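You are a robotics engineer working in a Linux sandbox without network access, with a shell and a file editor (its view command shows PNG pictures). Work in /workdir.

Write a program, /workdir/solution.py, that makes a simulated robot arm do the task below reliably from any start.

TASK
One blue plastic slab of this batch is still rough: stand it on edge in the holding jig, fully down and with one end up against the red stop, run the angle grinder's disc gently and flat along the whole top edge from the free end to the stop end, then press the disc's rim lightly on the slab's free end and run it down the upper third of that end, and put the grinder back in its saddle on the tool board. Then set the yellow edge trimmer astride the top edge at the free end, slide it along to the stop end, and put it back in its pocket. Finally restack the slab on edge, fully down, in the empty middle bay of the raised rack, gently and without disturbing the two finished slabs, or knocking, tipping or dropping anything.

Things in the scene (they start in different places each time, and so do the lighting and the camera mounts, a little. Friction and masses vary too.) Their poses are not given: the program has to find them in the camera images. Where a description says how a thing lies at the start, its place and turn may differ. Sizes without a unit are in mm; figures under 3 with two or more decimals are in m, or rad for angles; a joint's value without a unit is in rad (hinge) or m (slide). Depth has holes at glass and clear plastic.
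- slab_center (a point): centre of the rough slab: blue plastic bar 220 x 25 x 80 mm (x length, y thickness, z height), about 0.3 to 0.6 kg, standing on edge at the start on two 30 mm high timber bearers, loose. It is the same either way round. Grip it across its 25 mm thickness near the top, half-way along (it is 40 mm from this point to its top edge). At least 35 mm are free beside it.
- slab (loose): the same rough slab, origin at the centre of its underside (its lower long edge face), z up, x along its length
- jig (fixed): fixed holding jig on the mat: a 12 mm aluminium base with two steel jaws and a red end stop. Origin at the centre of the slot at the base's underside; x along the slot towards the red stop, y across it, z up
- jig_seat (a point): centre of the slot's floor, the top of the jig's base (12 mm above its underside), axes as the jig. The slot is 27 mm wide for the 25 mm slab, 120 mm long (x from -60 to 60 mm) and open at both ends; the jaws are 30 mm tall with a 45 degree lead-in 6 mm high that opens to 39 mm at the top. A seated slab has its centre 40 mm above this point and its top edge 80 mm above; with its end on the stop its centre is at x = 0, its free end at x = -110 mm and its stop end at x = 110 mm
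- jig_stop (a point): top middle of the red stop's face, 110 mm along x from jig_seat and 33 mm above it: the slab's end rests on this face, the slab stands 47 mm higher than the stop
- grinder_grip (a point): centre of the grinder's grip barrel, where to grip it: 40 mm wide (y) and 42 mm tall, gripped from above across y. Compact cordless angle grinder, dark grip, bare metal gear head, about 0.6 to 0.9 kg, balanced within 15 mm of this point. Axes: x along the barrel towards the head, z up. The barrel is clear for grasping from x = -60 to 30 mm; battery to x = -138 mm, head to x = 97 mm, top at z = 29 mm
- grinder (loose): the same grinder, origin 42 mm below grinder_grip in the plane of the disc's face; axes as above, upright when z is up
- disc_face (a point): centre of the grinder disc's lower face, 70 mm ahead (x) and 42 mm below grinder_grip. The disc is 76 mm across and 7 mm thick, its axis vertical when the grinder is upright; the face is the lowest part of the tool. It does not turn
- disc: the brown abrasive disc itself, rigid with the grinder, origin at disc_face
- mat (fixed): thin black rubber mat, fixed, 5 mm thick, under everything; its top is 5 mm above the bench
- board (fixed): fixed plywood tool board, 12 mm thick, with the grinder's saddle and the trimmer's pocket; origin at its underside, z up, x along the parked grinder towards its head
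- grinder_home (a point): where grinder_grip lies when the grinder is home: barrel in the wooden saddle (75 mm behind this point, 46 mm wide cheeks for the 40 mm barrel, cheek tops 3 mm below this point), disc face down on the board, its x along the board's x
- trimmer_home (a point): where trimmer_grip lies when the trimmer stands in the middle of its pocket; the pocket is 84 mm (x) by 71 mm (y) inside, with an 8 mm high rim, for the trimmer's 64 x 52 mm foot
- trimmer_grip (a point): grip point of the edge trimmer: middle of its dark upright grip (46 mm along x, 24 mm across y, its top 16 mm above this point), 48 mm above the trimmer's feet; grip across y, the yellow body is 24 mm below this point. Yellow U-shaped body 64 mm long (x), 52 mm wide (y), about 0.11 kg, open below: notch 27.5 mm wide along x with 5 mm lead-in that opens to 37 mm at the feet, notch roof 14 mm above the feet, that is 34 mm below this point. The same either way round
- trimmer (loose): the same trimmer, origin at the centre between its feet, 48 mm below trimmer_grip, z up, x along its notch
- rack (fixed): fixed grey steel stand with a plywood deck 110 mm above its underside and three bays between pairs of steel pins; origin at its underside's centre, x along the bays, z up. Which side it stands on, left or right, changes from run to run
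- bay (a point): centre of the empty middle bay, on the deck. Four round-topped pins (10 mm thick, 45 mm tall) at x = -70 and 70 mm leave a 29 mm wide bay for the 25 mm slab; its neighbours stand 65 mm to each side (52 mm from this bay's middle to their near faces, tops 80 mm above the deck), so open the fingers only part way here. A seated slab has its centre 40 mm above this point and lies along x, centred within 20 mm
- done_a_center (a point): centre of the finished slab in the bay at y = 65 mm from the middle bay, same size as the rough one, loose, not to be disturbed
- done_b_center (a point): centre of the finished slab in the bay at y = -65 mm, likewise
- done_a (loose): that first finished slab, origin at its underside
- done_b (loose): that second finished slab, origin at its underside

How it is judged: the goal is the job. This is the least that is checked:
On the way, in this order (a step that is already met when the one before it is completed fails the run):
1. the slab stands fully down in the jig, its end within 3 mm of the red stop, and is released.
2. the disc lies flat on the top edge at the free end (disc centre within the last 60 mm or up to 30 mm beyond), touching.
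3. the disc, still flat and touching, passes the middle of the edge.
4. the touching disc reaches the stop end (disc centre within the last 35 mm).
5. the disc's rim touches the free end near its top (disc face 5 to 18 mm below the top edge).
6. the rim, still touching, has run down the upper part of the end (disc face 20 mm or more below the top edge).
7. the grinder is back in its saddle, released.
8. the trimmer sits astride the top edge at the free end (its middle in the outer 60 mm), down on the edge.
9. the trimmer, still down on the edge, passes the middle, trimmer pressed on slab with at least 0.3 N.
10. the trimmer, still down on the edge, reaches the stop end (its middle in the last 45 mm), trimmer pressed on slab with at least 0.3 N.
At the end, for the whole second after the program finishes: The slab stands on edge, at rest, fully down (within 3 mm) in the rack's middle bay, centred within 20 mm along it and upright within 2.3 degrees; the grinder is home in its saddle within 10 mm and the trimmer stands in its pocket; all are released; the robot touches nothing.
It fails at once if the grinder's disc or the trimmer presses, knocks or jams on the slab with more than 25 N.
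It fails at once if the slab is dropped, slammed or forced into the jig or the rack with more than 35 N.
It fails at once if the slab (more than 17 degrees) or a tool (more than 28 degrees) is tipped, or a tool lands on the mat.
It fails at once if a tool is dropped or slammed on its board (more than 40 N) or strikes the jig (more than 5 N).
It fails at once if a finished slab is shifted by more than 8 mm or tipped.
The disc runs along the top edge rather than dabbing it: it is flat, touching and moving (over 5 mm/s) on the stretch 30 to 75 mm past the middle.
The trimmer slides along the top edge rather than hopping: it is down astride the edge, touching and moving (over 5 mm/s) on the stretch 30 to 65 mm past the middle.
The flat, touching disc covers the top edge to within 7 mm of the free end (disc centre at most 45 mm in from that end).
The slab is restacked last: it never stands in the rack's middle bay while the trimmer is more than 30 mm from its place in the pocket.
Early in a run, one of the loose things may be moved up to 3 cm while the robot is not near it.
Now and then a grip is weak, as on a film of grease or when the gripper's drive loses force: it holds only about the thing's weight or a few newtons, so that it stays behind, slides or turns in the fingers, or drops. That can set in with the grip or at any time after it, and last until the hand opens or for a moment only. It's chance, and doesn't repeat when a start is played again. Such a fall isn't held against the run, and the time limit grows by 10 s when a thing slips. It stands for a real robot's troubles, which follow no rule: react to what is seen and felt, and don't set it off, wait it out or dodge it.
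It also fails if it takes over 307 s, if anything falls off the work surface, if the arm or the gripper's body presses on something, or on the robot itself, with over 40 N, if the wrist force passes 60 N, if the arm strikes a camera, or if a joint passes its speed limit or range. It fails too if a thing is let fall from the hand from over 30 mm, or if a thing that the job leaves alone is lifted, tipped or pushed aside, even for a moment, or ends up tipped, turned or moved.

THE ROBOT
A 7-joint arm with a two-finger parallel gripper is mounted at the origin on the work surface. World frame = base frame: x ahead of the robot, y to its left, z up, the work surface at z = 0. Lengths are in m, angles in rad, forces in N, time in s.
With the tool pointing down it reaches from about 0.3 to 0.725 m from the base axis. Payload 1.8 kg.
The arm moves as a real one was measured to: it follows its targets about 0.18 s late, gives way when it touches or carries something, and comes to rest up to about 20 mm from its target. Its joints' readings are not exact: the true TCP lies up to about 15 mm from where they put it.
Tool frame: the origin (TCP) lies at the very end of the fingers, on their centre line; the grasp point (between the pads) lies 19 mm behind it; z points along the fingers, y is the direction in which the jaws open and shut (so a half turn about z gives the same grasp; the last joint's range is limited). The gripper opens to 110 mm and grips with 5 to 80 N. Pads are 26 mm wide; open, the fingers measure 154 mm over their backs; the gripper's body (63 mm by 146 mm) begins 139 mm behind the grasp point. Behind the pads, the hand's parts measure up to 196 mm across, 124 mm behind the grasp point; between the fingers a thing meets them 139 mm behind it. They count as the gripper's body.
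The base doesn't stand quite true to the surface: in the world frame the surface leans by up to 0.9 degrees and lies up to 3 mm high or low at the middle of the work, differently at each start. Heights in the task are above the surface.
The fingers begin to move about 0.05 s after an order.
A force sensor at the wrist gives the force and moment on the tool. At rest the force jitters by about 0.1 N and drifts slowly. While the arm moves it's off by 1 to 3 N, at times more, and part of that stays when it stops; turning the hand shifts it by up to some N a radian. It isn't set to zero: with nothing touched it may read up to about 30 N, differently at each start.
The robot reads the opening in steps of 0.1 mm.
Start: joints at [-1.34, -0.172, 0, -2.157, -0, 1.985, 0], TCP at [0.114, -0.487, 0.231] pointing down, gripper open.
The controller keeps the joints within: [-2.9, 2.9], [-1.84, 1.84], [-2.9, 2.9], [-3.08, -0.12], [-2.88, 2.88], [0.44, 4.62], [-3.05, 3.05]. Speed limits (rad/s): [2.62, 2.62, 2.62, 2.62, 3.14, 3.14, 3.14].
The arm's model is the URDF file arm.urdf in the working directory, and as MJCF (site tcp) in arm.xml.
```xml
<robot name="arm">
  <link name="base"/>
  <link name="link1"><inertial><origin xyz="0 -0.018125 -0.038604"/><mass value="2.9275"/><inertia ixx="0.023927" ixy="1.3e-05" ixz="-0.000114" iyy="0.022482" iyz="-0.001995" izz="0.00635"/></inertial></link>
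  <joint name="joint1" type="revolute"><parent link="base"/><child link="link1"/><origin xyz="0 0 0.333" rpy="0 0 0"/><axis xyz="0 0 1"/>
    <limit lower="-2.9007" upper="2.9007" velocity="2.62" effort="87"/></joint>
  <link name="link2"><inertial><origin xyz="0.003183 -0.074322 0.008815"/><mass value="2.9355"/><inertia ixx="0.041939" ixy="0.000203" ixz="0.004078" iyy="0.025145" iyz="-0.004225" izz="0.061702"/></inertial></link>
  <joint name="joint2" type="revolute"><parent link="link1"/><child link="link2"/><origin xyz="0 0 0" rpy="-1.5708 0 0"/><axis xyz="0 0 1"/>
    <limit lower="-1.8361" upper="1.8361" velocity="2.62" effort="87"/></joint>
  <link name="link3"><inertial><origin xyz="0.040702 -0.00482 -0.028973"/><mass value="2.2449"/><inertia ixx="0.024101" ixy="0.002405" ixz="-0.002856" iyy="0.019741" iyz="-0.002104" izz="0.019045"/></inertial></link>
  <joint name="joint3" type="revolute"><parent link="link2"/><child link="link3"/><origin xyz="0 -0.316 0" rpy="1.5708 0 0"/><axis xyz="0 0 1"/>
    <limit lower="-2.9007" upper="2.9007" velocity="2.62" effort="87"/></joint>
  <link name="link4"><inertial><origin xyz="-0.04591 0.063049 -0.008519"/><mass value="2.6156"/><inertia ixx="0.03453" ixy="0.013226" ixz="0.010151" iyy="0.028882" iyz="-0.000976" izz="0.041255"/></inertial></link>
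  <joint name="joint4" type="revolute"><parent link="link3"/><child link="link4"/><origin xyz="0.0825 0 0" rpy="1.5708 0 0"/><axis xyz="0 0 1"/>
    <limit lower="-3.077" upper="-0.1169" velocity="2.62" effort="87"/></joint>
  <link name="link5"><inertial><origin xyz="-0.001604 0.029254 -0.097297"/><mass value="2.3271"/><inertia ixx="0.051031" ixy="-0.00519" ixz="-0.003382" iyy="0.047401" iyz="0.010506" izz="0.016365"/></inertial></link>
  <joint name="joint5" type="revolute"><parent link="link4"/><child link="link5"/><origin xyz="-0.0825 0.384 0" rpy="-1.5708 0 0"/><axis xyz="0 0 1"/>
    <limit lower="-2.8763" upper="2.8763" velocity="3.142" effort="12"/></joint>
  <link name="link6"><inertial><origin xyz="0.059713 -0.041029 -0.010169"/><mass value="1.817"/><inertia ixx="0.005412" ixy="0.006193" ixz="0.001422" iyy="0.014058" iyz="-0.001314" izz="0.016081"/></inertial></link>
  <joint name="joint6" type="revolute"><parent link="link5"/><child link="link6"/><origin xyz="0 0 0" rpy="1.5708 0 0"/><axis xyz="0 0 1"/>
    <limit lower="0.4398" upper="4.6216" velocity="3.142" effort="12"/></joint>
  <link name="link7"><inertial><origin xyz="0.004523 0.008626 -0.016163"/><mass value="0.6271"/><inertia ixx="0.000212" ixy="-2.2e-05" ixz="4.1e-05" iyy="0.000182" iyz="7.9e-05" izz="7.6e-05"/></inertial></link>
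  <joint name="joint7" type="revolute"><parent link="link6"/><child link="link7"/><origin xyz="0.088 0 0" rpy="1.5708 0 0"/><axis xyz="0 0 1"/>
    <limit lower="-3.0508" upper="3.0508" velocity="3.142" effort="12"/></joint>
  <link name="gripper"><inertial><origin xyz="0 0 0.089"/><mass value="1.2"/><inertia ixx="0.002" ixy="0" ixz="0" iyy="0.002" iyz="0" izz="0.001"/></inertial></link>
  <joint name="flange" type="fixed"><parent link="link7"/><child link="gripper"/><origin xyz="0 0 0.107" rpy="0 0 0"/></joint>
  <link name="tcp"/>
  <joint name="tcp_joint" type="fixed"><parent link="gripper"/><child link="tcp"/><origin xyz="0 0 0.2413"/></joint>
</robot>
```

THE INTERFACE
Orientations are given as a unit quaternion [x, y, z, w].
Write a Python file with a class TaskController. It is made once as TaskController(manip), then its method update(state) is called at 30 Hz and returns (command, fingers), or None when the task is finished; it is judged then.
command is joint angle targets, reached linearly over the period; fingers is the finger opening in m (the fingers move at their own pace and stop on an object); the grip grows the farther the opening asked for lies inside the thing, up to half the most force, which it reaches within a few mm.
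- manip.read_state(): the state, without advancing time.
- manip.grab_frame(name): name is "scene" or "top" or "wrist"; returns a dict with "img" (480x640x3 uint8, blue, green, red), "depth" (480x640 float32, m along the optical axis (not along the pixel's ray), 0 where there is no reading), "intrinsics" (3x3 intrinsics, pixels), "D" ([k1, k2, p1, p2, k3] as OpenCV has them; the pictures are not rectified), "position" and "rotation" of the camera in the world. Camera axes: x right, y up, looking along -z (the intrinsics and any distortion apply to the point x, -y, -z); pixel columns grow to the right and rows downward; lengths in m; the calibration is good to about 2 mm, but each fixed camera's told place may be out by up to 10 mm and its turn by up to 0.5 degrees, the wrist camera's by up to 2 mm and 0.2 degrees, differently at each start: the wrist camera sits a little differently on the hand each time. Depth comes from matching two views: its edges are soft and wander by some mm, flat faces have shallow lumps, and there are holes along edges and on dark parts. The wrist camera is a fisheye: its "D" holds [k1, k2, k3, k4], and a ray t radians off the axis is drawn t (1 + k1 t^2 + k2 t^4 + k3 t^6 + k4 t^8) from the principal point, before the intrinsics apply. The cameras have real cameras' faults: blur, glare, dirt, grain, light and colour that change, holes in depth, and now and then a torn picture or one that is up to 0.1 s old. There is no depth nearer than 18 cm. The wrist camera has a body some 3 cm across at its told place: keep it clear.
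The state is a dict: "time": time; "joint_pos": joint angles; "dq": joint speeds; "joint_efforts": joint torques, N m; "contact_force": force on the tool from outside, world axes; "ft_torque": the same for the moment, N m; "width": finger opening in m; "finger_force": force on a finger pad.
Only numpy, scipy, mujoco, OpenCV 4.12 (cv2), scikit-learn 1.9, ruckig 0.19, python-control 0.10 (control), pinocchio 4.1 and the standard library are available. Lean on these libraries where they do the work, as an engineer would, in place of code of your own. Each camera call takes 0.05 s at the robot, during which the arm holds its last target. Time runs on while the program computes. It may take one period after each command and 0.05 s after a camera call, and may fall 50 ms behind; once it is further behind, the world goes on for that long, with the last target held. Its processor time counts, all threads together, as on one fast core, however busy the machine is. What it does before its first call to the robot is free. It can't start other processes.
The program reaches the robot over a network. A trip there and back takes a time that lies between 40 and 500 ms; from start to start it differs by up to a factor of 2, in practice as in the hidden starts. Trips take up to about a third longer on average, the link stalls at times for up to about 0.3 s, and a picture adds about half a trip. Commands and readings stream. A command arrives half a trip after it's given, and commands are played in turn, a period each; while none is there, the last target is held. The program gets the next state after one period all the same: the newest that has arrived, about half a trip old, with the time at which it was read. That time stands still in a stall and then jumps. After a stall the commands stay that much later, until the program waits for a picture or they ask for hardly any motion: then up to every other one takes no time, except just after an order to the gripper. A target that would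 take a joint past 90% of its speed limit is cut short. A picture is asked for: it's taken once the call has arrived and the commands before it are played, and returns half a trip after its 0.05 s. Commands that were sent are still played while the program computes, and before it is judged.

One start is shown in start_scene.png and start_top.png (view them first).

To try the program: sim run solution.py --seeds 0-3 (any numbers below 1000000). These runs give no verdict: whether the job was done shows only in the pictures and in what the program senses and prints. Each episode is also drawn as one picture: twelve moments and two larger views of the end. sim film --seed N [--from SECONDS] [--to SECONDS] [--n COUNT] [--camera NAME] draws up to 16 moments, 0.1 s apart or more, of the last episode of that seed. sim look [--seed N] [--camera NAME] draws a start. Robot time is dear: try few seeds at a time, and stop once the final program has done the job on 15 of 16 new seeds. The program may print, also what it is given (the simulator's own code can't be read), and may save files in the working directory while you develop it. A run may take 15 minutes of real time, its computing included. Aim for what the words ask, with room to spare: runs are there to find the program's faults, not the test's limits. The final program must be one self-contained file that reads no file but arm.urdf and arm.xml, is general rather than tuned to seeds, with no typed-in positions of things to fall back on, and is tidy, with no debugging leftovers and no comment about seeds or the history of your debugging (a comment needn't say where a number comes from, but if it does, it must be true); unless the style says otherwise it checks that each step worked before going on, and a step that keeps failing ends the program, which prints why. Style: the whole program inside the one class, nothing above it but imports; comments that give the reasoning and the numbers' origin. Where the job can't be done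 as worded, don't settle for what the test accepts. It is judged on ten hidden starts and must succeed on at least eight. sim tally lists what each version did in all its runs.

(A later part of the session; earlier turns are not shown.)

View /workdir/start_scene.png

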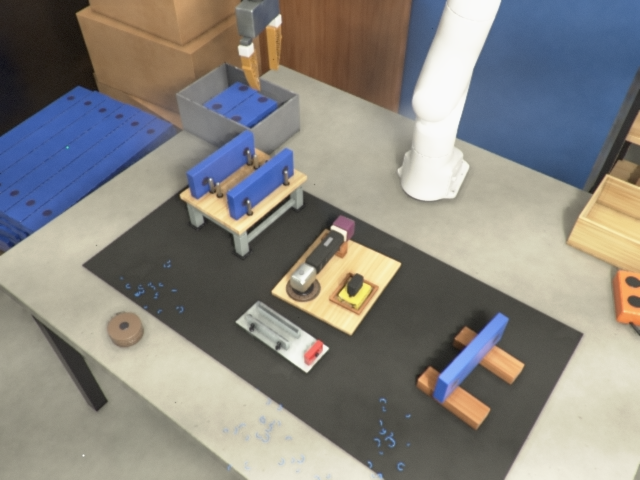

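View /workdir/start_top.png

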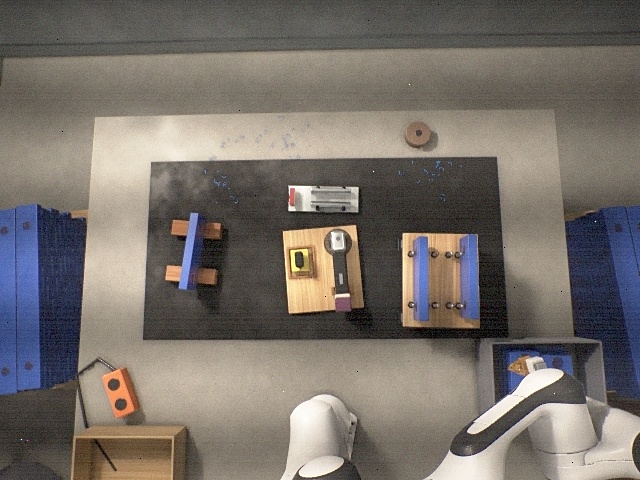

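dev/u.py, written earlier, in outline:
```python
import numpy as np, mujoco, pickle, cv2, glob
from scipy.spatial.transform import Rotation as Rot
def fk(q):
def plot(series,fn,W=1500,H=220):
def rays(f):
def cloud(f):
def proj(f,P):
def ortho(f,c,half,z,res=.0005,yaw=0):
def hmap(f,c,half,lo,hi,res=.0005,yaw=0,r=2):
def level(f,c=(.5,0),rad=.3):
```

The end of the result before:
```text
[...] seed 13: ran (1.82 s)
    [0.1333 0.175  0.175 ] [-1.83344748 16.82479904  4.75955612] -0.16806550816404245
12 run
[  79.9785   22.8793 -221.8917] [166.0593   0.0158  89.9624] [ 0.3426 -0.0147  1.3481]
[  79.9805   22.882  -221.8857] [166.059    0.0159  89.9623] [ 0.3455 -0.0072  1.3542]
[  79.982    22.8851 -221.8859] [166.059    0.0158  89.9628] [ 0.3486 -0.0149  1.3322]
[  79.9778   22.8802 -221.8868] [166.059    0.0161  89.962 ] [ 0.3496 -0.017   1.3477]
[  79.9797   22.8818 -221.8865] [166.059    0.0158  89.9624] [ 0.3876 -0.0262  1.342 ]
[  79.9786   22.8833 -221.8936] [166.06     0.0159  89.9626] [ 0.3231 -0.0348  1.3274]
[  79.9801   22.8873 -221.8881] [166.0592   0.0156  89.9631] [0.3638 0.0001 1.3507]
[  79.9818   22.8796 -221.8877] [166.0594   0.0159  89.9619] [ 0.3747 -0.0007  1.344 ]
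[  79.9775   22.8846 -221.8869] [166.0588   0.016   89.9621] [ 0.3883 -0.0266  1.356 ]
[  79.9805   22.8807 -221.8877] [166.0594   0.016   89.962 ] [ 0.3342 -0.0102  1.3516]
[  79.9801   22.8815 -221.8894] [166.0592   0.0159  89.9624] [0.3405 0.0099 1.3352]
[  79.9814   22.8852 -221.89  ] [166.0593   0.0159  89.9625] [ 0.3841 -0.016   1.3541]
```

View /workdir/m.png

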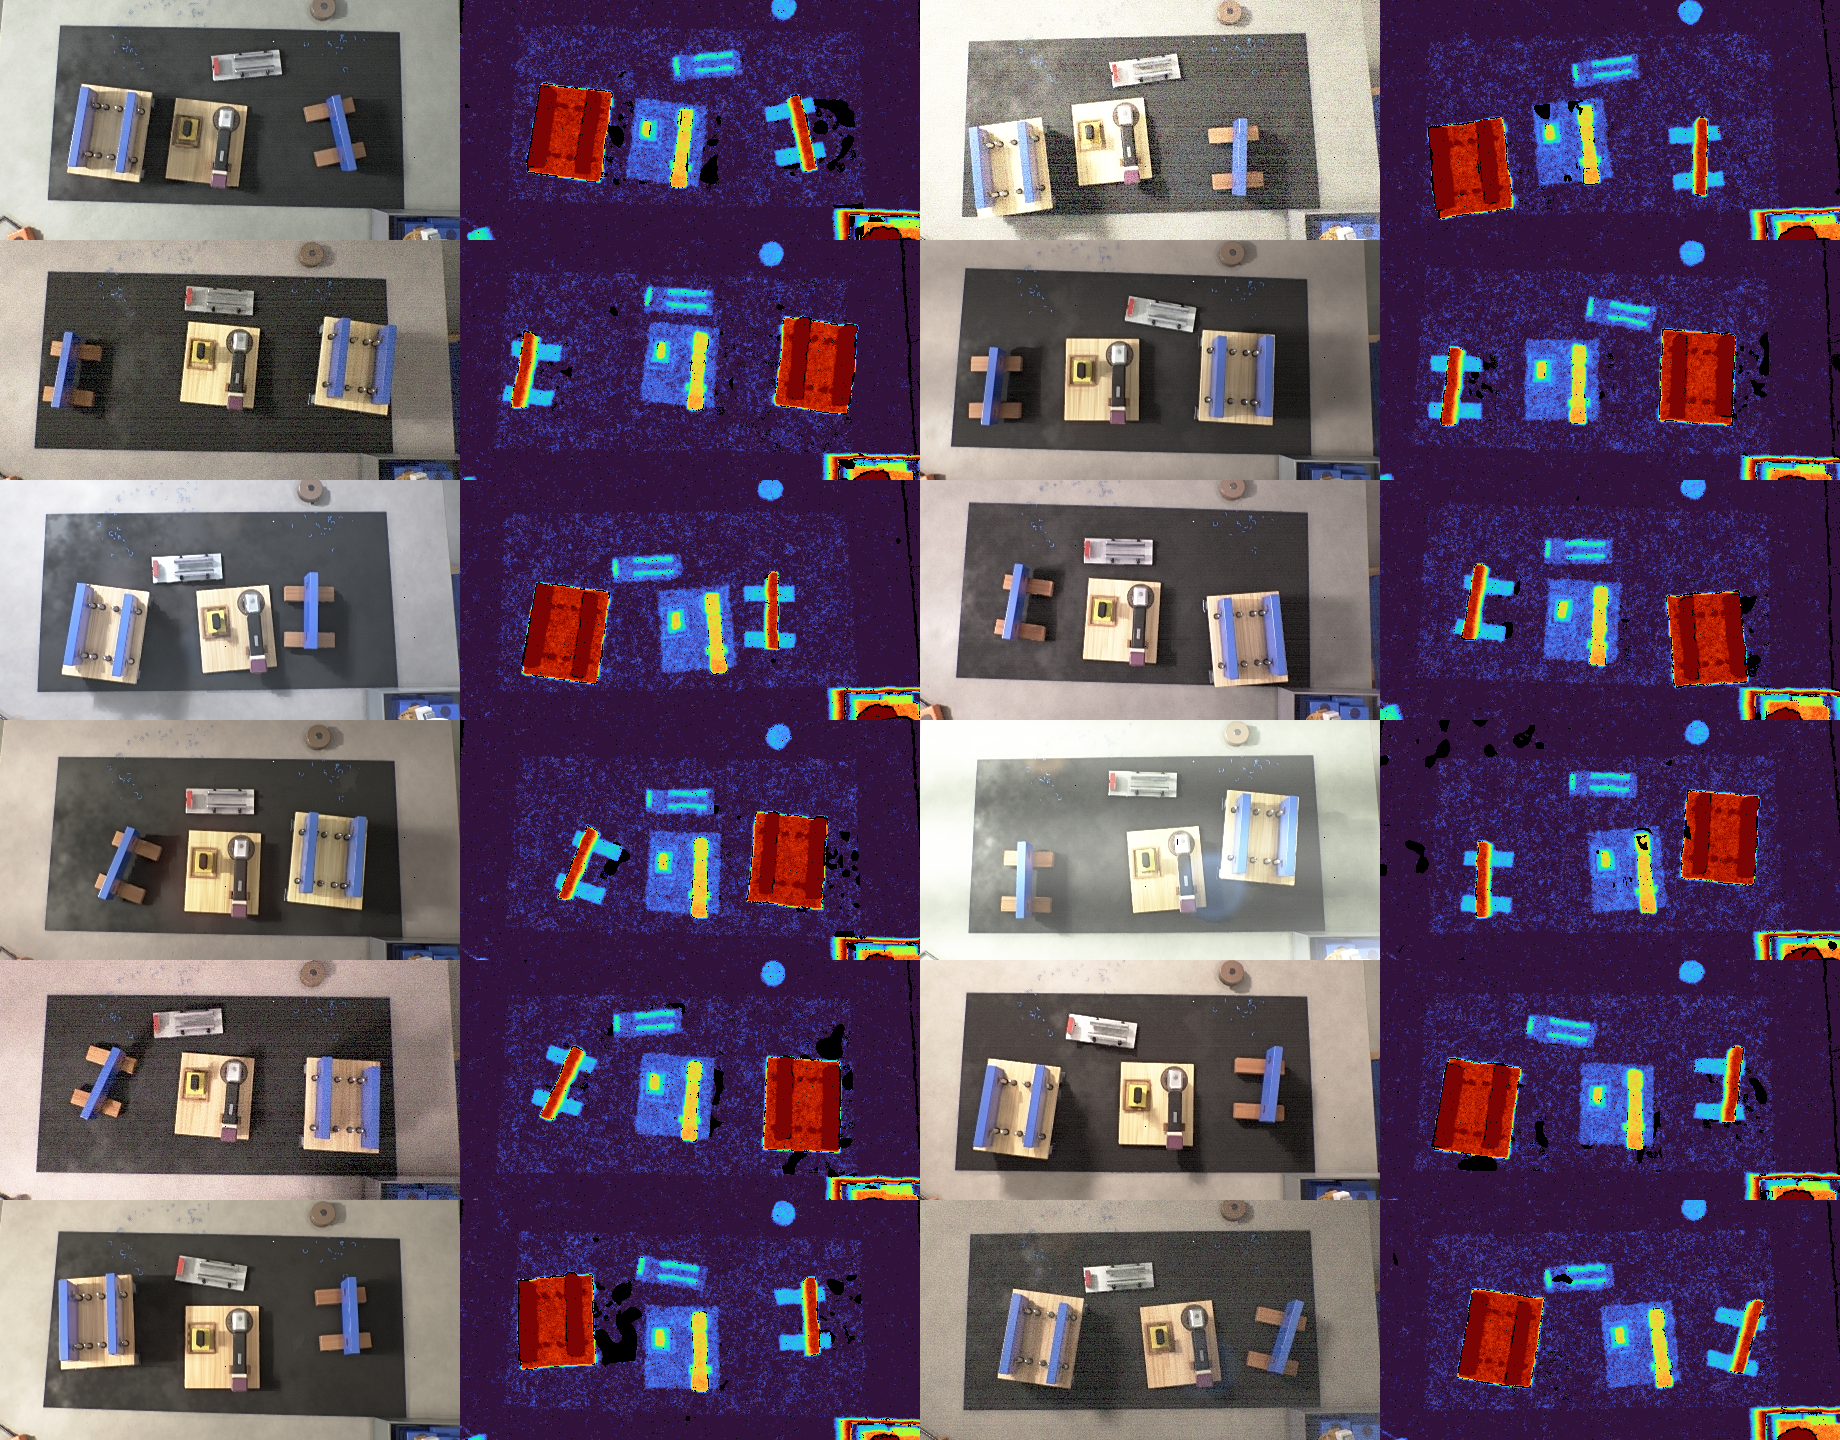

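```bash
cd /workdir; cat > solution.py <<'E'
import collections

import cv2
import mujoco
import numpy as np
from scipy.spatial.transform import Rotation
from sklearn.linear_model import RANSACRegressor


class TaskController:
    class Setback(Exception):
        """A step did not work out; the message says why."""

    DT = 1 / 30
    K_JOINT = np.diag([40., 30, 50, 25, 35, 25, 10])
    D_JOINT = np.diag([4., 6, 5, 5, 3, 2, 1])
    K_TOOL = np.diag([400., 400, 400, 15, 15, 15])
    D_TOOL = np.diag([37., 37, 37, 2, 2, 2])
    FRICTION = np.array([.8, .9, .7, .8, .6, .65, .32])

    SHAPES = {name: np.array(boxes) / 1000 for name, boxes in {
        'slab': [(-110, 110, -12.5, 12.5, 0, 80)],
        'jig': [(-85, 130, -40, 40, 0, 12), (110, 125, -25, 25, 12, 45),
                (-60, 60, 15, 28, 12, 42), (-60, 60, -28, -15, 12, 42)],
        'board': [(-130, 120, -60, 165, 0, 12), (-87, -63, 23, 33, 12, 51), (-87, -63, -33, -23, 12, 51),
                  (-28, 68, 73.5, 79.5, 12, 20), (-28, 68, 150.5, 156.5, 12, 20),
                  (-28, -22, 73.5, 156.5, 12, 20), (62, 68, 73.5, 156.5, 12, 20)],
        'grinder': [(-98, 40, -20, 20, 21, 63), (-138, -95, -22, 22, 13, 71), (43, 97, -22, 22, 0, 62)],
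        'trimmer': [(-32, 32, -26, 26, 0, 24), (-23, 23, -12, 12, 24, 64)],
        'rack': [(-130, 130, -105, 105, 0, 110)] + [
            (x - 5, x + 5, y - 5, y + 5, 110, 153) for x in (-70, 70) for y in (-45.5, -19.5, 19.5, 45.5)],
        'finished': [(-110, 110, 52.5, 77.5, 110, 190), (-110, 110, -77.5, -52.5, 110, 190)],
        'hand': [(-13, 13, -45, 45, 0, 60), (-20, 20, -60, 60, 60, 135), (-32, 32, -85, 85, 135, 230)],
    }.items()}
    Grasp = collections.namedtuple('Grasp', 'height width opening weight')
    GRASPS = {'slab': Grasp(.050, .025, .046, 4.4),
              'grinder': Grasp(.027, .040, .062, 7.4),
              'trimmer': Grasp(.033, .024, .046, 1.1)}
    DOWN = np.diag([1., -1, -1, 1])
    WIDE_OPEN = .11
    CELL = .003

    def __init__(self, manip):
        self.manip = manip
        self.model = mujoco.MjModel.from_xml_path('arm.xml')
        self.data = mujoco.MjData(self.model)
        self.rays = {}
        self.poses = {}
        self.camera_shift = np.zeros(3)
        self.held = None
        self.grip = None
        self.opening = self.WIDE_OPEN
        self.payload = np.zeros(6)
        self.push = np.zeros(6)
        self.yielding = None
        self.free = True
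        self.drive = np.r_[self.FRICTION, np.zeros(8)]
        self.drive_cov = np.diag(np.r_[.3 * self.FRICTION, [.1] * 7, .04] ** 2)
        self.trim = np.zeros(7)
        self.state = manip.read_state()
        self.states = collections.deque([self.state] * 12, 12)
        self.q_ref = np.array(self.state['joint_pos'])
        self.dq_ref = np.zeros(7)
        self.history = collections.deque([self.q_ref] * 12, 12)
        self.target = self.kinematics(self.q_ref)[0]
        self.job = self.run()

    def update(self, state):
        self.fresh = state['time'] > self.states[-1]['time']
        self.state = state
        if self.fresh:
            self.states.append(state)
            if self.free:
                self.learn_drive()
        try:
            next(self.job)
        except StopIteration:
            return None
        except self.Setback as why:
            print(f'Stopped: {why}')
            return None
        return self.servo(), self.opening

    def note(self, *a):
        pass

    # ---- Geometry

    @staticmethod
    def pose(x=0., y=0., z=0., yaw=0.):
        c, s = np.cos(yaw), np.sin(yaw)
        return np.array([[c, -s, 0, x], [s, c, 0, y], [0, 0, 1, z], [0, 0, 0, 1.]])

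    @staticmethod
    def apply(pose, points):
        return points @ pose[:3, :3].T + pose[:3, 3]

    @staticmethod
    def heading(pose):
        return np.arctan2(pose[1, 0], pose[0, 0])

    @staticmethod
    def wrap(angle):
        return (angle + np.pi) % (2 * np.pi) - np.pi

    def twist_of(self, pose):
        """Heading relative to the line from the base: what the last joint has to supply."""
        return self.wrap(self.heading(pose) - np.arctan2(pose[1, 3], pose[0, 3]))

    def outward(self, pose):
        """Of the two poses of a thing that is the same either way round, the one heading away from the base."""
        return min(pose, pose @ self.pose(yaw=np.pi), key=lambda p: abs(self.twist_of(p)))

    def raised(self, pose, height):
        return self.pose(z=height) @ pose

    # ---- Arm servo

    def kinematics(self, q):
        self.data.qpos[:] = q
        mujoco.mj_kinematics(self.model, self.data)
        mujoco.mj_comPos(self.model, self.data)
        tool, jacobian = np.eye(4), np.zeros((6, 7))
        tool[:3, :3], tool[:3, 3] = self.data.site_xmat[0].reshape(3, 3), self.data.site_xpos[0]
        mujoco.mj_jacSite(self.model, self.data, jacobian[:3], jacobian[3:], 0)
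        return tool, jacobian

    def inverse_dynamics(self, q, dq=0., ddq=0.):
        self.data.qpos[:], self.data.qvel[:], self.data.qacc[:] = q, dq, ddq
        mujoco.mj_inverse(self.model, self.data)
        return self.data.qfrc_inverse.copy()

    @staticmethod
    def joint_step(jacobian, motion):
        return np.insert(np.linalg.solve(np.delete(jacobian, 2, 1), motion), 2, 0.)

    def solve_ik(self, goal, q):
        for _ in range(20):
            tool, jacobian = self.kinematics(q)
            error = np.r_[goal[:3, 3] - tool[:3, 3], Rotation.from_matrix(goal[:3, :3] @ tool[:3, :3].T).as_rotvec()]
            if np.abs(error).max() < 1e-6:
                return q, jacobian
            q = q + self.joint_step(jacobian, error)
        return self.q_ref, jacobian

    def learn_drive(self):
        before, now, after = list(self.states)[-3:]
        span = after['time'] - before['time']
        if not 1.5 * self.DT < span < 2.5 * self.DT:
            return
        q, dq, ddq = now['joint_pos'], now['dq'], (after['dq'] - before['dq']) / span
        extra = now['joint_efforts'] - self.inverse_dynamics(q, dq, ddq) + self.kinematics(q)[1].T @ self.payload
        sliding = (np.abs(dq) > .015) & (before['dq'] * dq > 0) & (after['dq'] * dq > 0) & (np.abs(ddq) < 1.5)
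        rows = np.c_[np.diag(np.sign(dq)), np.eye(7), self.inverse_dynamics(q)][sliding]
        cov = self.drive_cov + np.diag(np.r_[[.004] * 7, [.01] * 7, 0] ** 2)
        noise = np.diag((.12 + .5 * np.abs(dq[sliding])) ** 2)
        gain = cov @ rows.T @ np.linalg.inv(rows @ cov @ rows.T + noise)
        self.drive = self.drive + gain @ np.clip(extra[sliding] - rows @ self.drive, -1, 1)
        self.drive_cov = cov - gain @ rows @ cov

    def servo(self):
        q, jacobian = self.solve_ik(self.target, self.q_ref)
        dq = (q - self.q_ref) / self.DT
        ddq = np.clip((dq - self.dq_ref) / self.DT, -6, 6)
        self.q_ref, self.dq_ref = q, dq
        self.history.append(q)

        past = np.array(self.history)[:-3]
        errors = np.linspace(past[:-1], past[1:], 6).reshape(-1, 7) - self.state['joint_pos']
        error = errors[np.argmin(np.linalg.norm(errors, axis=1))]
        if self.yielding is not None:
            error = error - self.joint_step(jacobian, self.yielding @ jacobian @ error)

        stiffness = self.K_JOINT + jacobian.T @ self.K_TOOL @ jacobian
        damping = self.D_JOINT + jacobian.T @ self.D_TOOL @ jacobian
        lean = np.clip(dq / .004 + np.clip(error / .001, -1.5, 1.5), -1, 1)
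        if self.fresh and np.abs(dq).max() < .15:
            self.trim += self.DT * stiffness @ np.clip(error - np.clip(error, -.001, .001), -.005, .005)
        self.trim *= 1 - self.DT / 3
        gravity = self.inverse_dynamics(q)
        torque = (damping @ dq + self.inverse_dynamics(q, dq, ddq) - gravity
                  + .95 * self.drive[:7] * lean + self.drive[7:14] + self.drive[14] * gravity
                  + self.trim + jacobian.T @ (self.push - self.payload))
        return q + np.linalg.solve(stiffness, torque)

    def tool(self):
        return self.kinematics(self.state['joint_pos'])[0]

    def wrench(self, samples=2):
        return np.mean([np.r_[s['contact_force'], s['ft_torque']] for s in list(self.states)[-samples:]], axis=0)

    # ---- Perception

    def pixel_rays(self, camera, frame):
        if camera not in self.rays:
            pixels = np.mgrid[:480, :640][::-1].reshape(2, -1).T[:, None].astype(float)
            undistort = cv2.fisheye.undistortPoints if camera == 'wrist' else cv2.undistortPoints
            x, y = undistort(pixels, np.array(frame['intrinsics'], float), np.array(frame['D'], float))[:, 0].T
            rays = np.c_[x, y, np.ones_like(x)]
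            rays[np.hypot(x, y) > 2.5] = np.nan
            self.rays[camera] = rays.reshape(480, 640, 3).astype(np.float32)
        return self.rays[camera]

    def view(self, camera, centre, radius):
        frame = self.manip.grab_frame(camera)
        eye = np.eye(4)
        eye[:3, :3], eye[:3, 3] = Rotation.from_quat(frame['rotation']).as_matrix(), frame['position']
        eye = eye @ self.DOWN
        if camera == 'wrist':
            eye[:3, 3] += self.tool()[:3, :3] @ self.camera_shift
        local = self.pixel_rays(camera, frame) * np.where(frame['depth'] > 0, frame['depth'], np.nan)[..., None]

        sparse = self.apply(eye, local[::4, ::4]) - np.r_[centre, 0]
        near = (np.hypot(sparse[..., 0], sparse[..., 1]) < radius) & (np.abs(sparse[..., 2]) < .035)
        if near.sum() < 200:
            raise self.Setback(f'the {camera} camera does not see the mat')
        grey = cv2.blur(frame['img'].max(axis=2), (5, 5))[::4, ::4]
        floor = sparse[near & (grey <= np.median(grey[near]))]
        tolerance = .0015 if camera == 'wrist' else .003
        plane = RANSACRegressor(residual_threshold=tolerance, random_state=0).fit(floor[:, :2], floor[:, 2])
        slope, height = plane.estimator_.coef_, plane.estimator_.intercept_
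        design = np.c_[floor[:, :2], np.ones(len(floor))]
        for _ in range(3):
            inliers = np.abs(design @ np.r_[slope, height] - floor[:, 2]) < 1.3 * tolerance
            *slope, height = np.linalg.lstsq(design[inliers], floor[inliers, 2], rcond=None)[0]
        mat = self.pose(*centre, height)
        mat[:3, :3] = Rotation.from_rotvec([slope[1], -slope[0], 0]).as_matrix()
        eye = np.linalg.inv(mat) @ eye
        return {'mat': mat, 'eye': eye, 'points': self.apply(eye.astype(np.float32), local), 'frame': frame}

    def height_map(self, view, corner, size):
        points = view['points'].reshape(-1, 3)
        cells = (points[:, :2] - corner) / self.CELL + .5
        keep = (cells >= 0).all(axis=1) & (cells < size).all(axis=1) & (points[:, 2] < .23)
        cells = cells[keep].astype(int)
        heights = np.full(size, -1, np.float32)
        np.maximum.at(heights, (cells[:, 0], cells[:, 1]), points[keep, 2])
        return heights

    def match(self, view, boxes, centre, reach, yaws, ground=0.):
        """Slide and turn a shape over the height map; gives (score up to 1, x, y, yaw) in the view's mat frame."""
        margin = .012
        half = int((np.hypot(np.abs(boxes[:, :2]).max(), np.abs(boxes[:, 2:4]).max()) + margin) / self.CELL)
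        steps = (np.asarray(reach) * np.ones(2) / self.CELL).astype(int)
        corner = centre - (steps + half) * self.CELL
        heights = self.height_map(view, corner, 2 * (steps + half) + 1)
        seen = (heights > -1).astype(np.float32)
        heights = np.clip(heights - ground, 0, boxes[:, 5].max() - ground + .02).astype(np.float32)
        layers = cv2.merge([seen, seen * heights, seen * heights ** 2])

        gx, gy = np.mgrid[-half:half + 1, -half:half + 1] * self.CELL
        shape, mask = np.zeros((2, *gx.shape), np.float32)
        for x0, x1, y0, y1, _, top in boxes:
            outside = np.maximum(np.maximum(x0 - gx, gx - x1), np.maximum(y0 - gy, gy - y1))
            shape = np.maximum(shape, (top - ground) * np.clip(.5 - outside / self.CELL, 0, 1))
            mask[outside < margin] = 1
        spread = shape[mask > 0].var()
        template = np.dstack([mask * (spread - shape ** 2), 2 * mask * shape, -mask]) / (spread * mask.sum())
        best = (-np.inf,)
        for yaw in yaws:
            turn = cv2.getRotationMatrix2D((half, half), np.degrees(yaw), 1)
            turned = cv2.warpAffine(template.astype(np.float32), turn, gx.shape)
            _, score, _, (column, row) = cv2.minMaxLoc(cv2.matchTemplate(layers, turned, cv2.TM_CCORR))
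            best = max(best, (score, *(centre + (np.array([row, column]) - steps) * self.CELL), yaw))
        return best

    def heights_behind(self, view, points):
        """Height of whatever the wrist camera sees in the direction of each point."""
        frame = view['frame']
        local = self.apply(np.linalg.inv(view['eye']), points).reshape(-1, 1, 3)
        pixels = cv2.fisheye.distortPoints(local[..., :2] / local[..., 2:], np.array(frame['intrinsics'], float),
                                           np.array(frame['D'], float))
        pixels = pixels.reshape(*points.shape[:2], 2).astype(np.float32)
        return cv2.remap(view['points'], pixels, None, cv2.INTER_LINEAR)[..., 2]

    def fit_edges(self, view, boxes, pose):
        """Line up the outlines of a shape's top faces with the steps in depth; gives the pose and the share that fits."""
        points, normals = [], []
        for x0, x1, y0, y1, _, top in boxes:
            for axis, (a, b), sides in ((0, (x0, x1), (y0, y1)), (1, (y0, y1), (x0, x1))):
                for along in np.linspace(a + .004, b - .004, max(3, int((b - a) / .005))):
                    for side, sign in zip(sides, (-1, 1)):
                        points.append((side, along, top) if axis else (along, side, top))
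                        normals.append((sign, 0, 0) if axis else (0, sign, 0))
        points, normals = np.array(points), np.array(normals, float)
        rows = np.c_[normals[:, :2], points[:, 0] * normals[:, 1] - points[:, 1] * normals[:, 0], np.ones(len(points))]
        for span in (.008, .006, .005, .005):
            offsets = np.linspace(-span, span, 25)
            across = self.apply(pose, points[:, None] + offsets[:, None] * normals[:, None])
            above = self.heights_behind(view, across) - across[..., 2]
            solid = above > -.004
            drops = solid[:, :-1] & (above[:, 1:] <= -.004)
            nearest = np.argmin(np.where(drops, np.abs(offsets[:-1]), np.inf), axis=1)
            index = np.arange(len(points))
            inner = above[index, np.maximum(nearest - int(.002 / (offsets[1] - offsets[0])), 0)]
            found = drops.any(axis=1) & (np.abs(inner) < .005)
            miss = offsets[nearest] + (offsets[1] - offsets[0]) / 2
            weights, step = found.astype(float), np.zeros(4)
            for _ in range(5):
                step = np.linalg.solve(rows.T @ (weights[:, None] * rows) + np.diag([.1, .1, 1e-4, 1]), rows.T @ (weights * miss))
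                weights = found / (1 + ((miss - rows @ step) / .0012) ** 2)
            pose = pose @ self.pose(step[0], step[1], 0, step[2])
        rise = np.median(inner[found]) if found.any() else 0
        self.note('edges', found.mean().round(2), weights.mean().round(2), 'grow', round(step[3] * 1e3, 2), 'rise', round(rise * 1e3, 2))
        return pose, weights.mean()

    def shifted(self, name, x, y, z):
        return self.SHAPES[name] + np.repeat([x, y, z], 2)

    def outline(self, name):
        """A thing as it shows in a height map, with what belongs on it."""
        extra = {'rack': [self.SHAPES['finished']],
                 'board': [self.shifted('grinder', 0, 0, .012), self.shifted('trimmer', .02, .115, .012)]}
        return np.vstack([self.SHAPES[name], *extra.get(name, [])])

    def survey(self):
        centre = np.array([.5, 0])
        view = self.view('top', centre, .5)
        for name, base, turn in (('rack', 0, np.pi), ('board', 0, 2 * np.pi), ('jig', 0, 2 * np.pi), ('slab', .03, np.pi)):
            boxes = self.outline(name) + np.repeat([0, 0, base], 2)
            score, x, y, yaw = self.match(view, boxes, centre, (.25, .55), np.arange(0, turn, np.pi / 24))
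            self.note('survey', name, np.round([score, x, y, yaw], 3))
            if score < .3:
                raise self.Setback(f'the top camera does not find the {name}')
            pose = view['mat'] @ self.pose(x, y, base, yaw)
            self.poses[name] = self.outward(pose) if turn == np.pi else pose
        self.poses['grinder'], self.poses['trimmer'] = self.home('grinder'), self.home('trimmer')

    def home(self, name):
        return self.poses['board'] @ (self.pose(0, 0, .012) if name == 'grinder' else self.pose(.02, .115, .012))

    def locate(self, view, name, base, guess=None):
        guess = np.linalg.inv(view['mat']) @ (self.poses[name] if guess is None else guess)
        boxes = self.outline(name) + np.repeat([0, 0, base], 2)
        yaws = self.heading(guess) + np.radians(np.arange(-18, 19, 3))
        score, x, y, yaw = self.match(view, boxes, guess[:2, 3], .06, yaws, base)
        pose, share = self.fit_edges(view, self.SHAPES[name], self.pose(x, y, base, yaw))
        pose = view['mat'] @ pose
        self.note('locate', name, round(score, 2), round(share, 2), np.round(pose[:3, 3] * 1e3, 1), round(np.degrees(self.heading(pose)), 2))
        if score < .2 or share < .15:
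            raise self.Setback(f'the {name} is not where it should be')
        self.poses[name] = pose
        return pose

    # ---- Planning

    def surface_points(self, boxes):
        grids = [np.stack(np.meshgrid(np.linspace(x0, x1, 2 + int((x1 - x0) / .015)),
                                      np.linspace(y0, y1, 2 + int((y1 - y0) / .015)), z0), -1).reshape(-1, 3)
                 for x0, x1, y0, y1, z0, _ in boxes]
        return np.vstack(grids)

    def moving_points(self):
        """Underside of the hand and of what it holds, in the tool frame."""
        points = self.apply(self.DOWN, self.surface_points(self.SHAPES['hand']))
        if self.held:
            body = self.surface_points(self.SHAPES[self.held])
            if self.held == 'grinder':
                angles = np.linspace(0, 2 * np.pi, 24)
                body = np.r_[body, np.c_[.07 + .038 * np.cos(angles), .038 * np.sin(angles), 0 * angles]]
            points = np.r_[points, self.apply(np.linalg.inv(self.grip), body)]
        return points

    def clearance(self, points, ignore=()):
        least = np.inf
        for name, pose in self.poses.items():
            if name == self.held or name in ignore:
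                continue
            boxes = np.array([[-.13, .13, -.105, .105, 0, .11], [-.125, .125, -.08, .08, 0, .19]]) if name == 'rack' else self.SHAPES[name]
            local = self.apply(np.linalg.inv(pose), points)[:, None]
            gaps = np.maximum(np.maximum(boxes[:, ::2] - local, local - boxes[:, 1::2]), 0)
            least = min(least, np.sqrt((gaps ** 2).sum(axis=2).min()))
        return least

    def between(self, start, goal):
        """The path between two tool poses: it swings round the base and keeps the last joint off its stops."""
        ends = np.array([(np.hypot(*p[:2, 3]), np.arctan2(p[1, 3], p[0, 3]), p[2, 3], self.twist_of(p)) for p in (start, goal)])
        leans = [(self.pose(yaw=-self.heading(p)) @ p)[:3, :3] for p in (start, goal)]
        tilt = Rotation.from_matrix(leans[1] @ leans[0].T).as_rotvec()

        def path(share):
            radius, bearing, height, twist = ends[0] + share * (ends[1] - ends[0])
            pose = self.pose(radius * np.cos(bearing), radius * np.sin(bearing), height, bearing + twist)
            pose[:3, :3] = pose[:3, :3] @ Rotation.from_rotvec(share * tilt).as_matrix() @ leans[0]
            return pose
        return path

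    # ---- Motion

    def wait(self, seconds):
        for _ in range(round(seconds / self.DT)):
            yield

    def settle(self, tolerance=.0012):
        yield from self.wait(.25)
        for _ in range(36):
            if np.abs(self.state['dq']).max() < .015 and np.linalg.norm((self.tool() - self.target)[:3, 3]) < tolerance:
                break
            yield

    def duration(self, goal, speed):
        distance = np.linalg.norm((goal - self.target)[:3, 3])
        turn = max(abs(self.twist_of(goal) - self.twist_of(self.target)), abs(self.wrap(self.heading(goal) - self.heading(self.target))),
                   np.linalg.norm((goal - self.target)[:3, 2]))
        return max(1.875 * distance / speed, np.sqrt(5.8 * distance / .8), 1.875 * turn / 1.7, np.sqrt(5.8 * turn / 4), .3)

    def move(self, goal, speed=.35):
        path = self.between(self.target, goal)
        for u in np.linspace(0, 1, int(self.duration(goal, speed) / self.DT) + 2)[1:]:
            self.target = path(u ** 3 * (10 - 15 * u + 6 * u * u))
            yield

    def travel(self, goal, margin=.018):
        """Up, across and down, at the lowest height that clears everything on the way."""
        start, points = self.target, self.moving_points()
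        path = self.between(start, goal)
        sweep = [path(u) for u in np.linspace(0, 1, 30)]
        for height in np.arange(min(start[2, 3], goal[2, 3]), .35, .01):
            lifts = [max(height - p[2, 3], 0) for p in (start, goal)]
            swept = np.vstack([self.apply(self.raised(p, lift), points) for p, lift in zip(sweep, np.linspace(*lifts, 30))])
            if self.clearance(swept) >= margin:
                break
        self.note('travel', np.round(lifts, 3))
        if lifts[0] > 0:
            yield from self.move(self.raised(start, lifts[0]))
        yield from self.move(self.raised(goal, lifts[1]))
        if lifts[1] > 0:
            yield from self.move(goal, .2)

    def look(self, thing, height):
        """Hover with open fingers above a pose and take a wrist picture."""
        self.opening = self.WIDE_OPEN
        yield from self.travel(thing @ self.pose(z=height) @ self.DOWN)
        yield from self.settle(.003)
        return self.view('wrist', thing[:2, 3], .3)

    def advance(self, step):
        self.target = self.pose(*step) @ self.target

    def approach(self, direction, distance, speed, force, give=None):
        """Creep until the force resists; says whether it did. `give` lets sideways forces steer."""
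        self.free = False
        zero, travelled, velocity = self.wrench(8)[:3], 0., 0.
        waited = 0
        while waited < 12:
            felt = self.wrench()[:3] - zero
            if -felt @ direction > force:
                return True
            if self.fresh:
                velocity = min(speed, velocity + .15 * self.DT, np.sqrt(.3 * (distance - travelled)))
                step = min(velocity * self.DT, distance - travelled)
                travelled += step
                waited += step < 1e-5
                self.advance(step * direction)
                if give is not None:
                    side = felt @ give
                    self.advance(give * .0025 * self.DT * np.clip(side - np.clip(side, -.8, .8), -3, 3))
            yield
        return False

    def bear(self, direction, force, point=np.zeros(3)):
        """Swap the spring's stretch along `direction` for a set pressing force."""
        self.yielding = np.zeros((6, 6))
        self.yielding[:3, :3] = np.outer(direction, direction)
        stretch = (self.target - self.tool())[:3, 3] @ direction
        for share in np.linspace(0, 1, 9)[1:]:
            self.advance(-stretch / 8 * direction)
            self.press(share * force * direction, point)
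            yield

    def press(self, force, point):
        self.push = np.r_[force, np.cross(self.target[:3, :3] @ point, force)]

    def rub(self, direction, force, point, zero, along, distance, speed):
        """Press with a regulated force while sliding until the measured travel is `distance`."""
        start, effort, velocity, travelled, log = self.tool()[:3, 3], force, 0., 0., []
        for tick in range(int((distance / speed + 4) / self.DT)):
            felt = (zero - self.wrench(3)[:3]) @ direction
            if felt > 15:
                raise self.Setback(f'the {self.held} jams on the slab')
            if self.fresh:
                effort = np.clip(effort + 1.2 * self.DT * (force - felt), force - 4, force + 5)
            self.press(effort * direction, point)
            done = (self.tool()[:3, 3] - start) @ along
            if tick > 12:
                log.append(felt)
                if done >= distance - .001:
                    break
                velocity = min(speed, velocity + .1 * self.DT, max(.008, np.sqrt(.12 * max(distance - travelled, 0))))
                travelled += velocity * self.DT
                self.advance(velocity * self.DT * along)
            yield
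        else:
            raise self.Setback(f'the {self.held} sticks on the slab')
        self.note('rub', np.round([min(log), np.mean(log), max(log)], 2), round(travelled - done, 4))

    def leave(self, step):
        """End a contact by moving off it."""
        self.push, self.yielding, self.trim = np.zeros(6), None, np.zeros(7)
        yield from self.move(self.pose(*step) @ self.target, .12)
        self.free = True

    # ---- Gripping

    def pick(self, name, lift, back=0.):
        grasp, pose = self.GRASPS[name], self.poses[name]
        grip = self.pose(z=grasp.height) @ self.DOWN
        up, top = pose[:3, 2], self.SHAPES[name][:, 5].max()
        self.opening = grasp.opening
        drop = top + .008 - grasp.height
        yield from self.move(pose @ self.pose(z=drop) @ grip)
        yield from self.settle()
        yield from self.wait(.2)
        empty = self.wrench(6)
        if (yield from self.approach(-up, drop, .05, 4)):
            yield from self.leave(up * .04)
            raise self.Setback(f'the fingers land on the {name}')
        self.yielding = np.eye(6)
        self.opening = grasp.width - .012
        yield from self.wait(.9)
        self.note('grip', name, self.state['width'], self.state['finger_force'], np.round((np.linalg.inv(pose) @ self.tool())[:3, 3] * 1e3, 1), np.round(self.wrench(4) - empty, 2))
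        self.held, self.grip = name, grip
        self.grip[[0, 2], 3] = (np.linalg.inv(pose) @ self.tool())[[0, 2], 3]
        self.payload = np.array([0, 0, -grasp.weight, 0, 0, 0])
        self.yielding = None
        yield from self.move(pose @ self.pose(-back, 0, lift) @ self.grip, .1)
        yield from self.wait(.5)
        load = self.wrench(6) - empty
        self.note('load', np.round(load, 2), self.state['width'], self.state['finger_force'])
        self.payload = np.array([0, 0, load[2], 0, 0, 0])
        self.free = True
        self.snap()

    def snap(self):
        pass

    def thing(self):
        return self.tool() @ np.linalg.inv(self.grip)

    def lower(self, seat, hover, force):
        """Carry the held thing above its seat and let it down until it stands there."""
        yield from self.travel(seat @ self.pose(z=hover) @ self.grip)
        yield from self.settle()
        self.snap()
        yield from self.wait(.25)
        zero = self.wrench(8)[:3]
        touched = yield from self.approach(-seat[:3, 2], hover + .015, .025, force, give=seat[:3, 1])
        where = (np.linalg.inv(seat) @ self.thing())[:3, 3]
        self.note('lower', touched, np.round(where * 1e3, 1), np.round(self.wrench()[:3] - zero, 1))
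        if not touched or where[2] > .005:
            raise self.Setback(f'the {self.held} does not go down')
        return zero

    def release(self, opening):
        self.yielding = np.eye(6)
        push, payload, path = self.push, self.payload, self.between(self.target, self.tool())
        for share in np.linspace(0, 1, 11)[1:]:
            self.push, self.payload, self.target = (1 - share) * push, (1 - share) * payload, path(share)
            self.trim *= .6
            yield
        name = self.held
        self.poses[name] = self.thing()
        self.held, self.opening = None, opening
        yield from self.wait(.6)
        yield from self.leave(self.poses[name][:3, 2] * (self.SHAPES[name][:, 5].max() - self.GRASPS[name].height + .03))

    # ---- The job

    def calibrate(self):
        jig, seen = self.poses['jig'], []
        for stand in sorted((jig, jig @ self.pose(yaw=np.pi)), key=self.twist_of):
            view = yield from self.look(stand, .1)
            seen.append(self.locate(view, 'jig', 0))
        error = (seen[0] - seen[1])[:3, 3] / 2
        self.camera_shift = self.tool()[:3, :3].T @ error * (1, 1, 0)
        self.poses['jig'] = self.pose(*error) @ seen[1]
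        self.note('shift', np.round(self.camera_shift * 1e3, 2))

    def seat_slab(self):
        view = yield from self.look(self.poses['slab'], .14)
        self.locate(view, 'slab', .03)
        yield from self.pick('slab', .02)
        jig = self.poses['jig']
        zero = yield from self.lower(jig @ self.pose(-.008, 0, .012), .05, 4)
        yield from self.bear(-jig[:3, 2], 1.5)
        yield from self.wait(.3)
        touched = yield from self.approach(jig[:3, 0], .025, .012, 4.5)
        self.note('stop', touched, np.round((np.linalg.inv(jig) @ self.thing())[:3, 3] * 1e3, 1))
        yield from self.release(.046)
        yield from self.inspect_slab()

    def inspect_slab(self):
        view = yield from self.look(self.poses['jig'], .14)
        self.locate(view, 'jig', 0)
        slab = self.locate(view, 'slab', .012, self.poses['jig'])
        self.note('slab in jig', np.round((np.linalg.inv(self.poses['jig']) @ slab)[:3, 3] * 1e3, 1))

    def grinder_poses(self, stations, ignore):
        """Tool poses that put the disc's centre on each station, with the barrel turned clear of everything."""
        slab, points, best = self.poses['slab'], self.moving_points(), None
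        for yaw in np.radians(np.arange(-180, 180, 10)):
            poses = [slab @ self.pose(x, 0, z, yaw) @ self.pose(x=-.07) @ self.grip for x, z in stations]
            reach = max(np.hypot(*p[:2, 3]) for p in poses)
            twist = max(abs(self.twist_of(p)) for p in poses)
            if reach > .75 or twist > 2.6:
                continue
            gap = self.clearance(np.vstack([self.apply(p, points) for p in poses]), ignore)
            merit = min(gap, .03) - .002 * twist - .3 * max(reach - .71, 0)
            if best is None or merit > best[0]:
                best = merit, gap, poses, yaw
        self.note('grinder yaw', np.degrees(best[3]), best[1])
        return best[2]

    def grind(self):
        view = yield from self.look(self.home('grinder'), .12)
        self.locate(view, 'board', 0)
        grinder = self.locate(view, 'grinder', .012)
        self.note('on board', np.round((np.linalg.inv(self.home('grinder')) @ grinder)[:3, 3] * 1e3, 1))
        yield from self.pick('grinder', .03)
        slab = self.poses['slab']
        along, up = slab[:3, 0], slab[:3, 2]
        disc = self.apply(np.linalg.inv(self.grip), np.array([.07, 0, 0]))

        start = self.grinder_poses([(x, .08) for x in np.linspace(-.1, .1, 9)], ('slab',))[0]
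        yield from self.travel(self.pose(*up * .02) @ start)
        yield from self.settle()
        self.snap()
        yield from self.wait(.25)
        zero = self.wrench(8)[:3]
        touched = yield from self.approach(-up, .035, .015, 2.5)
        self.note('touch', touched, np.round((self.tool() - start)[:3, 3] * 1e3, 1))
        sag = (self.tool() - start)[:3, 3] @ up
        yield from self.bear(-up, 4, disc)
        yield from self.rub(-up, 4, disc, zero, along, .2, .04)
        self.snap()
        yield from self.leave(up * .022)

        start = self.grinder_poses([(-.16, .069), (-.168, .05)], ())[0]
        yield from self.travel(self.pose(*up * (sag + .032)) @ start)
        yield from self.move(self.pose(*up * sag) @ start)
        yield from self.settle()
        yield from self.wait(.25)
        zero = self.wrench(8)[:3]
        touched = yield from self.approach(along, .028, .01, 2)
        self.note('touch', touched, np.round((self.tool() - start)[:3, 3] * 1e3, 1))
        yield from self.bear(along, 3, disc)
        yield from self.rub(along, 3, disc, zero, -up, .018, .012)
        yield from self.leave(-along * .015)
        yield from self.move(self.raised(self.target, .05))

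        yield from self.lower(self.home('grinder'), .05, 4)
        yield from self.release(.062)
        view = yield from self.look(self.home('grinder'), .12)
        self.locate(view, 'board', 0)
        grinder = self.locate(view, 'grinder', .012)
        self.note('on board', np.round((np.linalg.inv(self.home('grinder')) @ grinder)[:3, 3] * 1e3, 1))

    def trim_edge(self):
        yield from self.inspect_slab()
        view = yield from self.look(self.home('trimmer'), .11)
        self.locate(view, 'board', 0)
        trimmer = self.locate(view, 'trimmer', .012)
        self.note('on board', np.round((np.linalg.inv(self.home('trimmer')) @ trimmer)[:3, 3] * 1e3, 1))
        yield from self.pick('trimmer', .02)
        slab = self.poses['slab']
        along, up = slab[:3, 0], slab[:3, 2]
        zero = yield from self.lower(slab @ self.pose(-.085, 0, .066), .034, 3)
        yield from self.bear(-up, 3.5)
        yield from self.rub(-up, 3.5, np.zeros(3), zero, along, .173, .04)
        yield from self.leave(up * .036)
        yield from self.lower(self.home('trimmer'), .03, 3)
        yield from self.release(.046)
        view = yield from self.look(self.home('trimmer'), .11)
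        self.locate(view, 'board', 0)
        trimmer = self.locate(view, 'trimmer', .012)
        self.note('on board', np.round((np.linalg.inv(self.home('trimmer')) @ trimmer)[:3, 3] * 1e3, 1))

    def restack(self):
        view = yield from self.look(self.poses['rack'], .23)
        rack = self.locate(view, 'rack', 0)
        yield from self.inspect_slab()
        yield from self.pick('slab', .05, .004)
        yield from self.lower(rack @ self.pose(z=.11), .065, 4)
        yield from self.release(.04)
        view = yield from self.look(self.poses['rack'], .23)
        rack = self.locate(view, 'rack', 0)
        slab = self.locate(view, 'slab', .11)
        self.note('in rack', np.round((np.linalg.inv(rack) @ slab)[:3, 3] * 1e3, 1))

    def run(self):
        self.survey()
        yield from self.move(self.raised(self.target, .04))
        yield from self.calibrate()
        yield from self.seat_slab()
        yield from self.grind()
        yield from self.trim_edge()
        yield from self.restack()
E
cat > dev/wrap.py <<'E'

import pickle, time, traceback
_Base = TaskController
class TaskController(_Base):
    def __init__(s, manip):
        s._log=[]; s._fr=[]; s._notes=[]; me=s
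        class P:
            def read_state(_): return manip.read_state()
            def grab_frame(_, n):
                f=manip.grab_frame(n); me._fr.append(dict(f,name=n,st=me.state,held=me.held,grip=None if me.grip is None else me.grip.copy(),poses=dict(me.poses),shift=me.camera_shift.copy())); return f
        super().__init__(P())
    def note(s,*a):
        line='%.1f '%s.state['time']+' '.join(map(str,a)); s._notes.append(line)
    def snap(s): s.manip.grab_frame('wrist')
    def update(s,st):
        try: out=super().update(st)
        except Exception: s.note(traceback.format_exc()); out=None
        if out is not None: s._log.append(dict(st,cmd=out[0],open=out[1],target=s.target.copy(),q_ref=s.q_ref,push=s.push.copy(),payload=s.payload.copy(),held=s.held,drive=s.drive,trim=s.trim.copy()))
        if not hasattr(s,'_fn'): s._fn='data/r_%d'%(time.time_ns()//10**6); s._n=0; print(s._fn)
        if len(s._log)%30==0 or out is None:
            with open(s._fn+'.pkl','ab') as f: pickle.dump((s._log[s._n:],s._fr),f)
            s._n=len(s._log); s._fr=[]
            open(s._fn+'.txt','w').write('\n'.join(s._notes)+'\n')
        return out
E
cat >> dev/u.py <<'E'
def load(fn):
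    L=[];F=[]
    with open(fn if fn.endswith('.pkl') else 'data/'+fn+'.pkl','rb') as f:
        while True:
            try: a,b=pickle.load(f)
            except EOFError: return L,F
            L+=a;F+=b
def ctrl(frames):
    import sys; sys.path.insert(0,'/workdir'); import solution
    class Mn:
        f=frames[0]
        def read_state(s): return s.f['st']
        def grab_frame(s,n): return s.f
    class C(solution.TaskController):
        def note(s,*a): print('  ',*a)
        def use(s,f): s.manip.f=f; s.state=f['st']
    return C(Mn())
E
cat > dev/t1.py <<'E'
from u import *
import time
for fn in sorted(glob.glob('data/p2*')):
    fr=pickle.load(open(fn,'rb')); c=ctrl(fr); t=time.process_time(); 
    try: c.survey()
    except Exception as e: print(repr(e))
    print(time.process_time()-t)
log,fr=pickle.load(open(glob.glob('data/p1*')[0],'rb')); c=ctrl(fr); c.survey()
W=[f for f in fr if f['name']=='wrist']
for i,ns in [(1,['slab']),(2,['board','grinder','trimmer']),(3,['board','grinder','trimmer']),(4,['jig']),(5,['jig']),(6,['jig']),(8,['rack'])]:
    c.use(W[i]); t=time.process_time(); v=c.view('wrist',c.poses[ns[0]][:2,3],.3); t1=time.process_time()
    for n in ns:
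        try: c.locate(v,n,dict(slab=.03,grinder=.012,trimmer=.012).get(n,0))
        except c.Setback as e: print(e)
    print(t1-t,time.process_time()-t1)
E
python dev/t1.py
```

```text
   survey rack [0.012 0.575 0.444 0.   ]
Setback('the top camera does not find the rack')
1.1641393239999998
   survey rack [0.012 0.584 0.132 0.   ]
Setback('the top camera does not find the rack')
1.0290633370000006
   survey rack [ 0.014  0.572 -0.489  0.   ]
Setback('the top camera does not find the rack')
1.023228573
   survey rack [ 0.012  0.572 -0.207  0.   ]
Setback('the top camera does not find the rack')
1.1044415809999997
   survey rack [ 0.015  0.578 -0.009  0.   ]
Setback('the top camera does not find the rack')
1.0771864319999995
   survey rack [ 0.011  0.581 -0.174  0.   ]
Setback('the top camera does not find the rack')
1.1295005730000005
   survey rack [ 0.015  0.59  -0.057  0.   ]
Setback('the top camera does not find the rack')
1.079731186
   survey rack [0.016 0.578 0.333 0.   ]
Setback('the top camera does not find the rack')
1.1884444729999988
   survey rack [ 0.011  0.578 -0.069  0.   ]
Setback('the top camera does not find the rack')
1.0844253829999992
   survey rack [ 0.013  0.569 -0.447  0.   ]
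Setback('the top camera does not find the rack')
1.1087146069999996
   survey rack [0.017 0.578 0.435 0.   ]
Setback('the top camera does not find the rack')
1.0334649759999994
   survey rack [ 0.015  0.59  -0.273  0.   ]
Setback('the top camera does not find the rack')
1.0629237490000012
   survey rack [0.012 0.566 0.294 0.   ]
Traceback (most recent call last):
  File "/workdir/dev/t1.py", line 8, in <module>
    log,fr=pickle.load(open(glob.glob('data/p1*')[0],'rb')); c=ctrl(fr); c.survey()
                                                                         ~~~~~~~~^^
  File "/workdir/solution.py", line 324, in survey
    raise self.Setback(f'the top camera does not find the {name}')
solution.TaskController.Setback: the top camera does not find the rack
```

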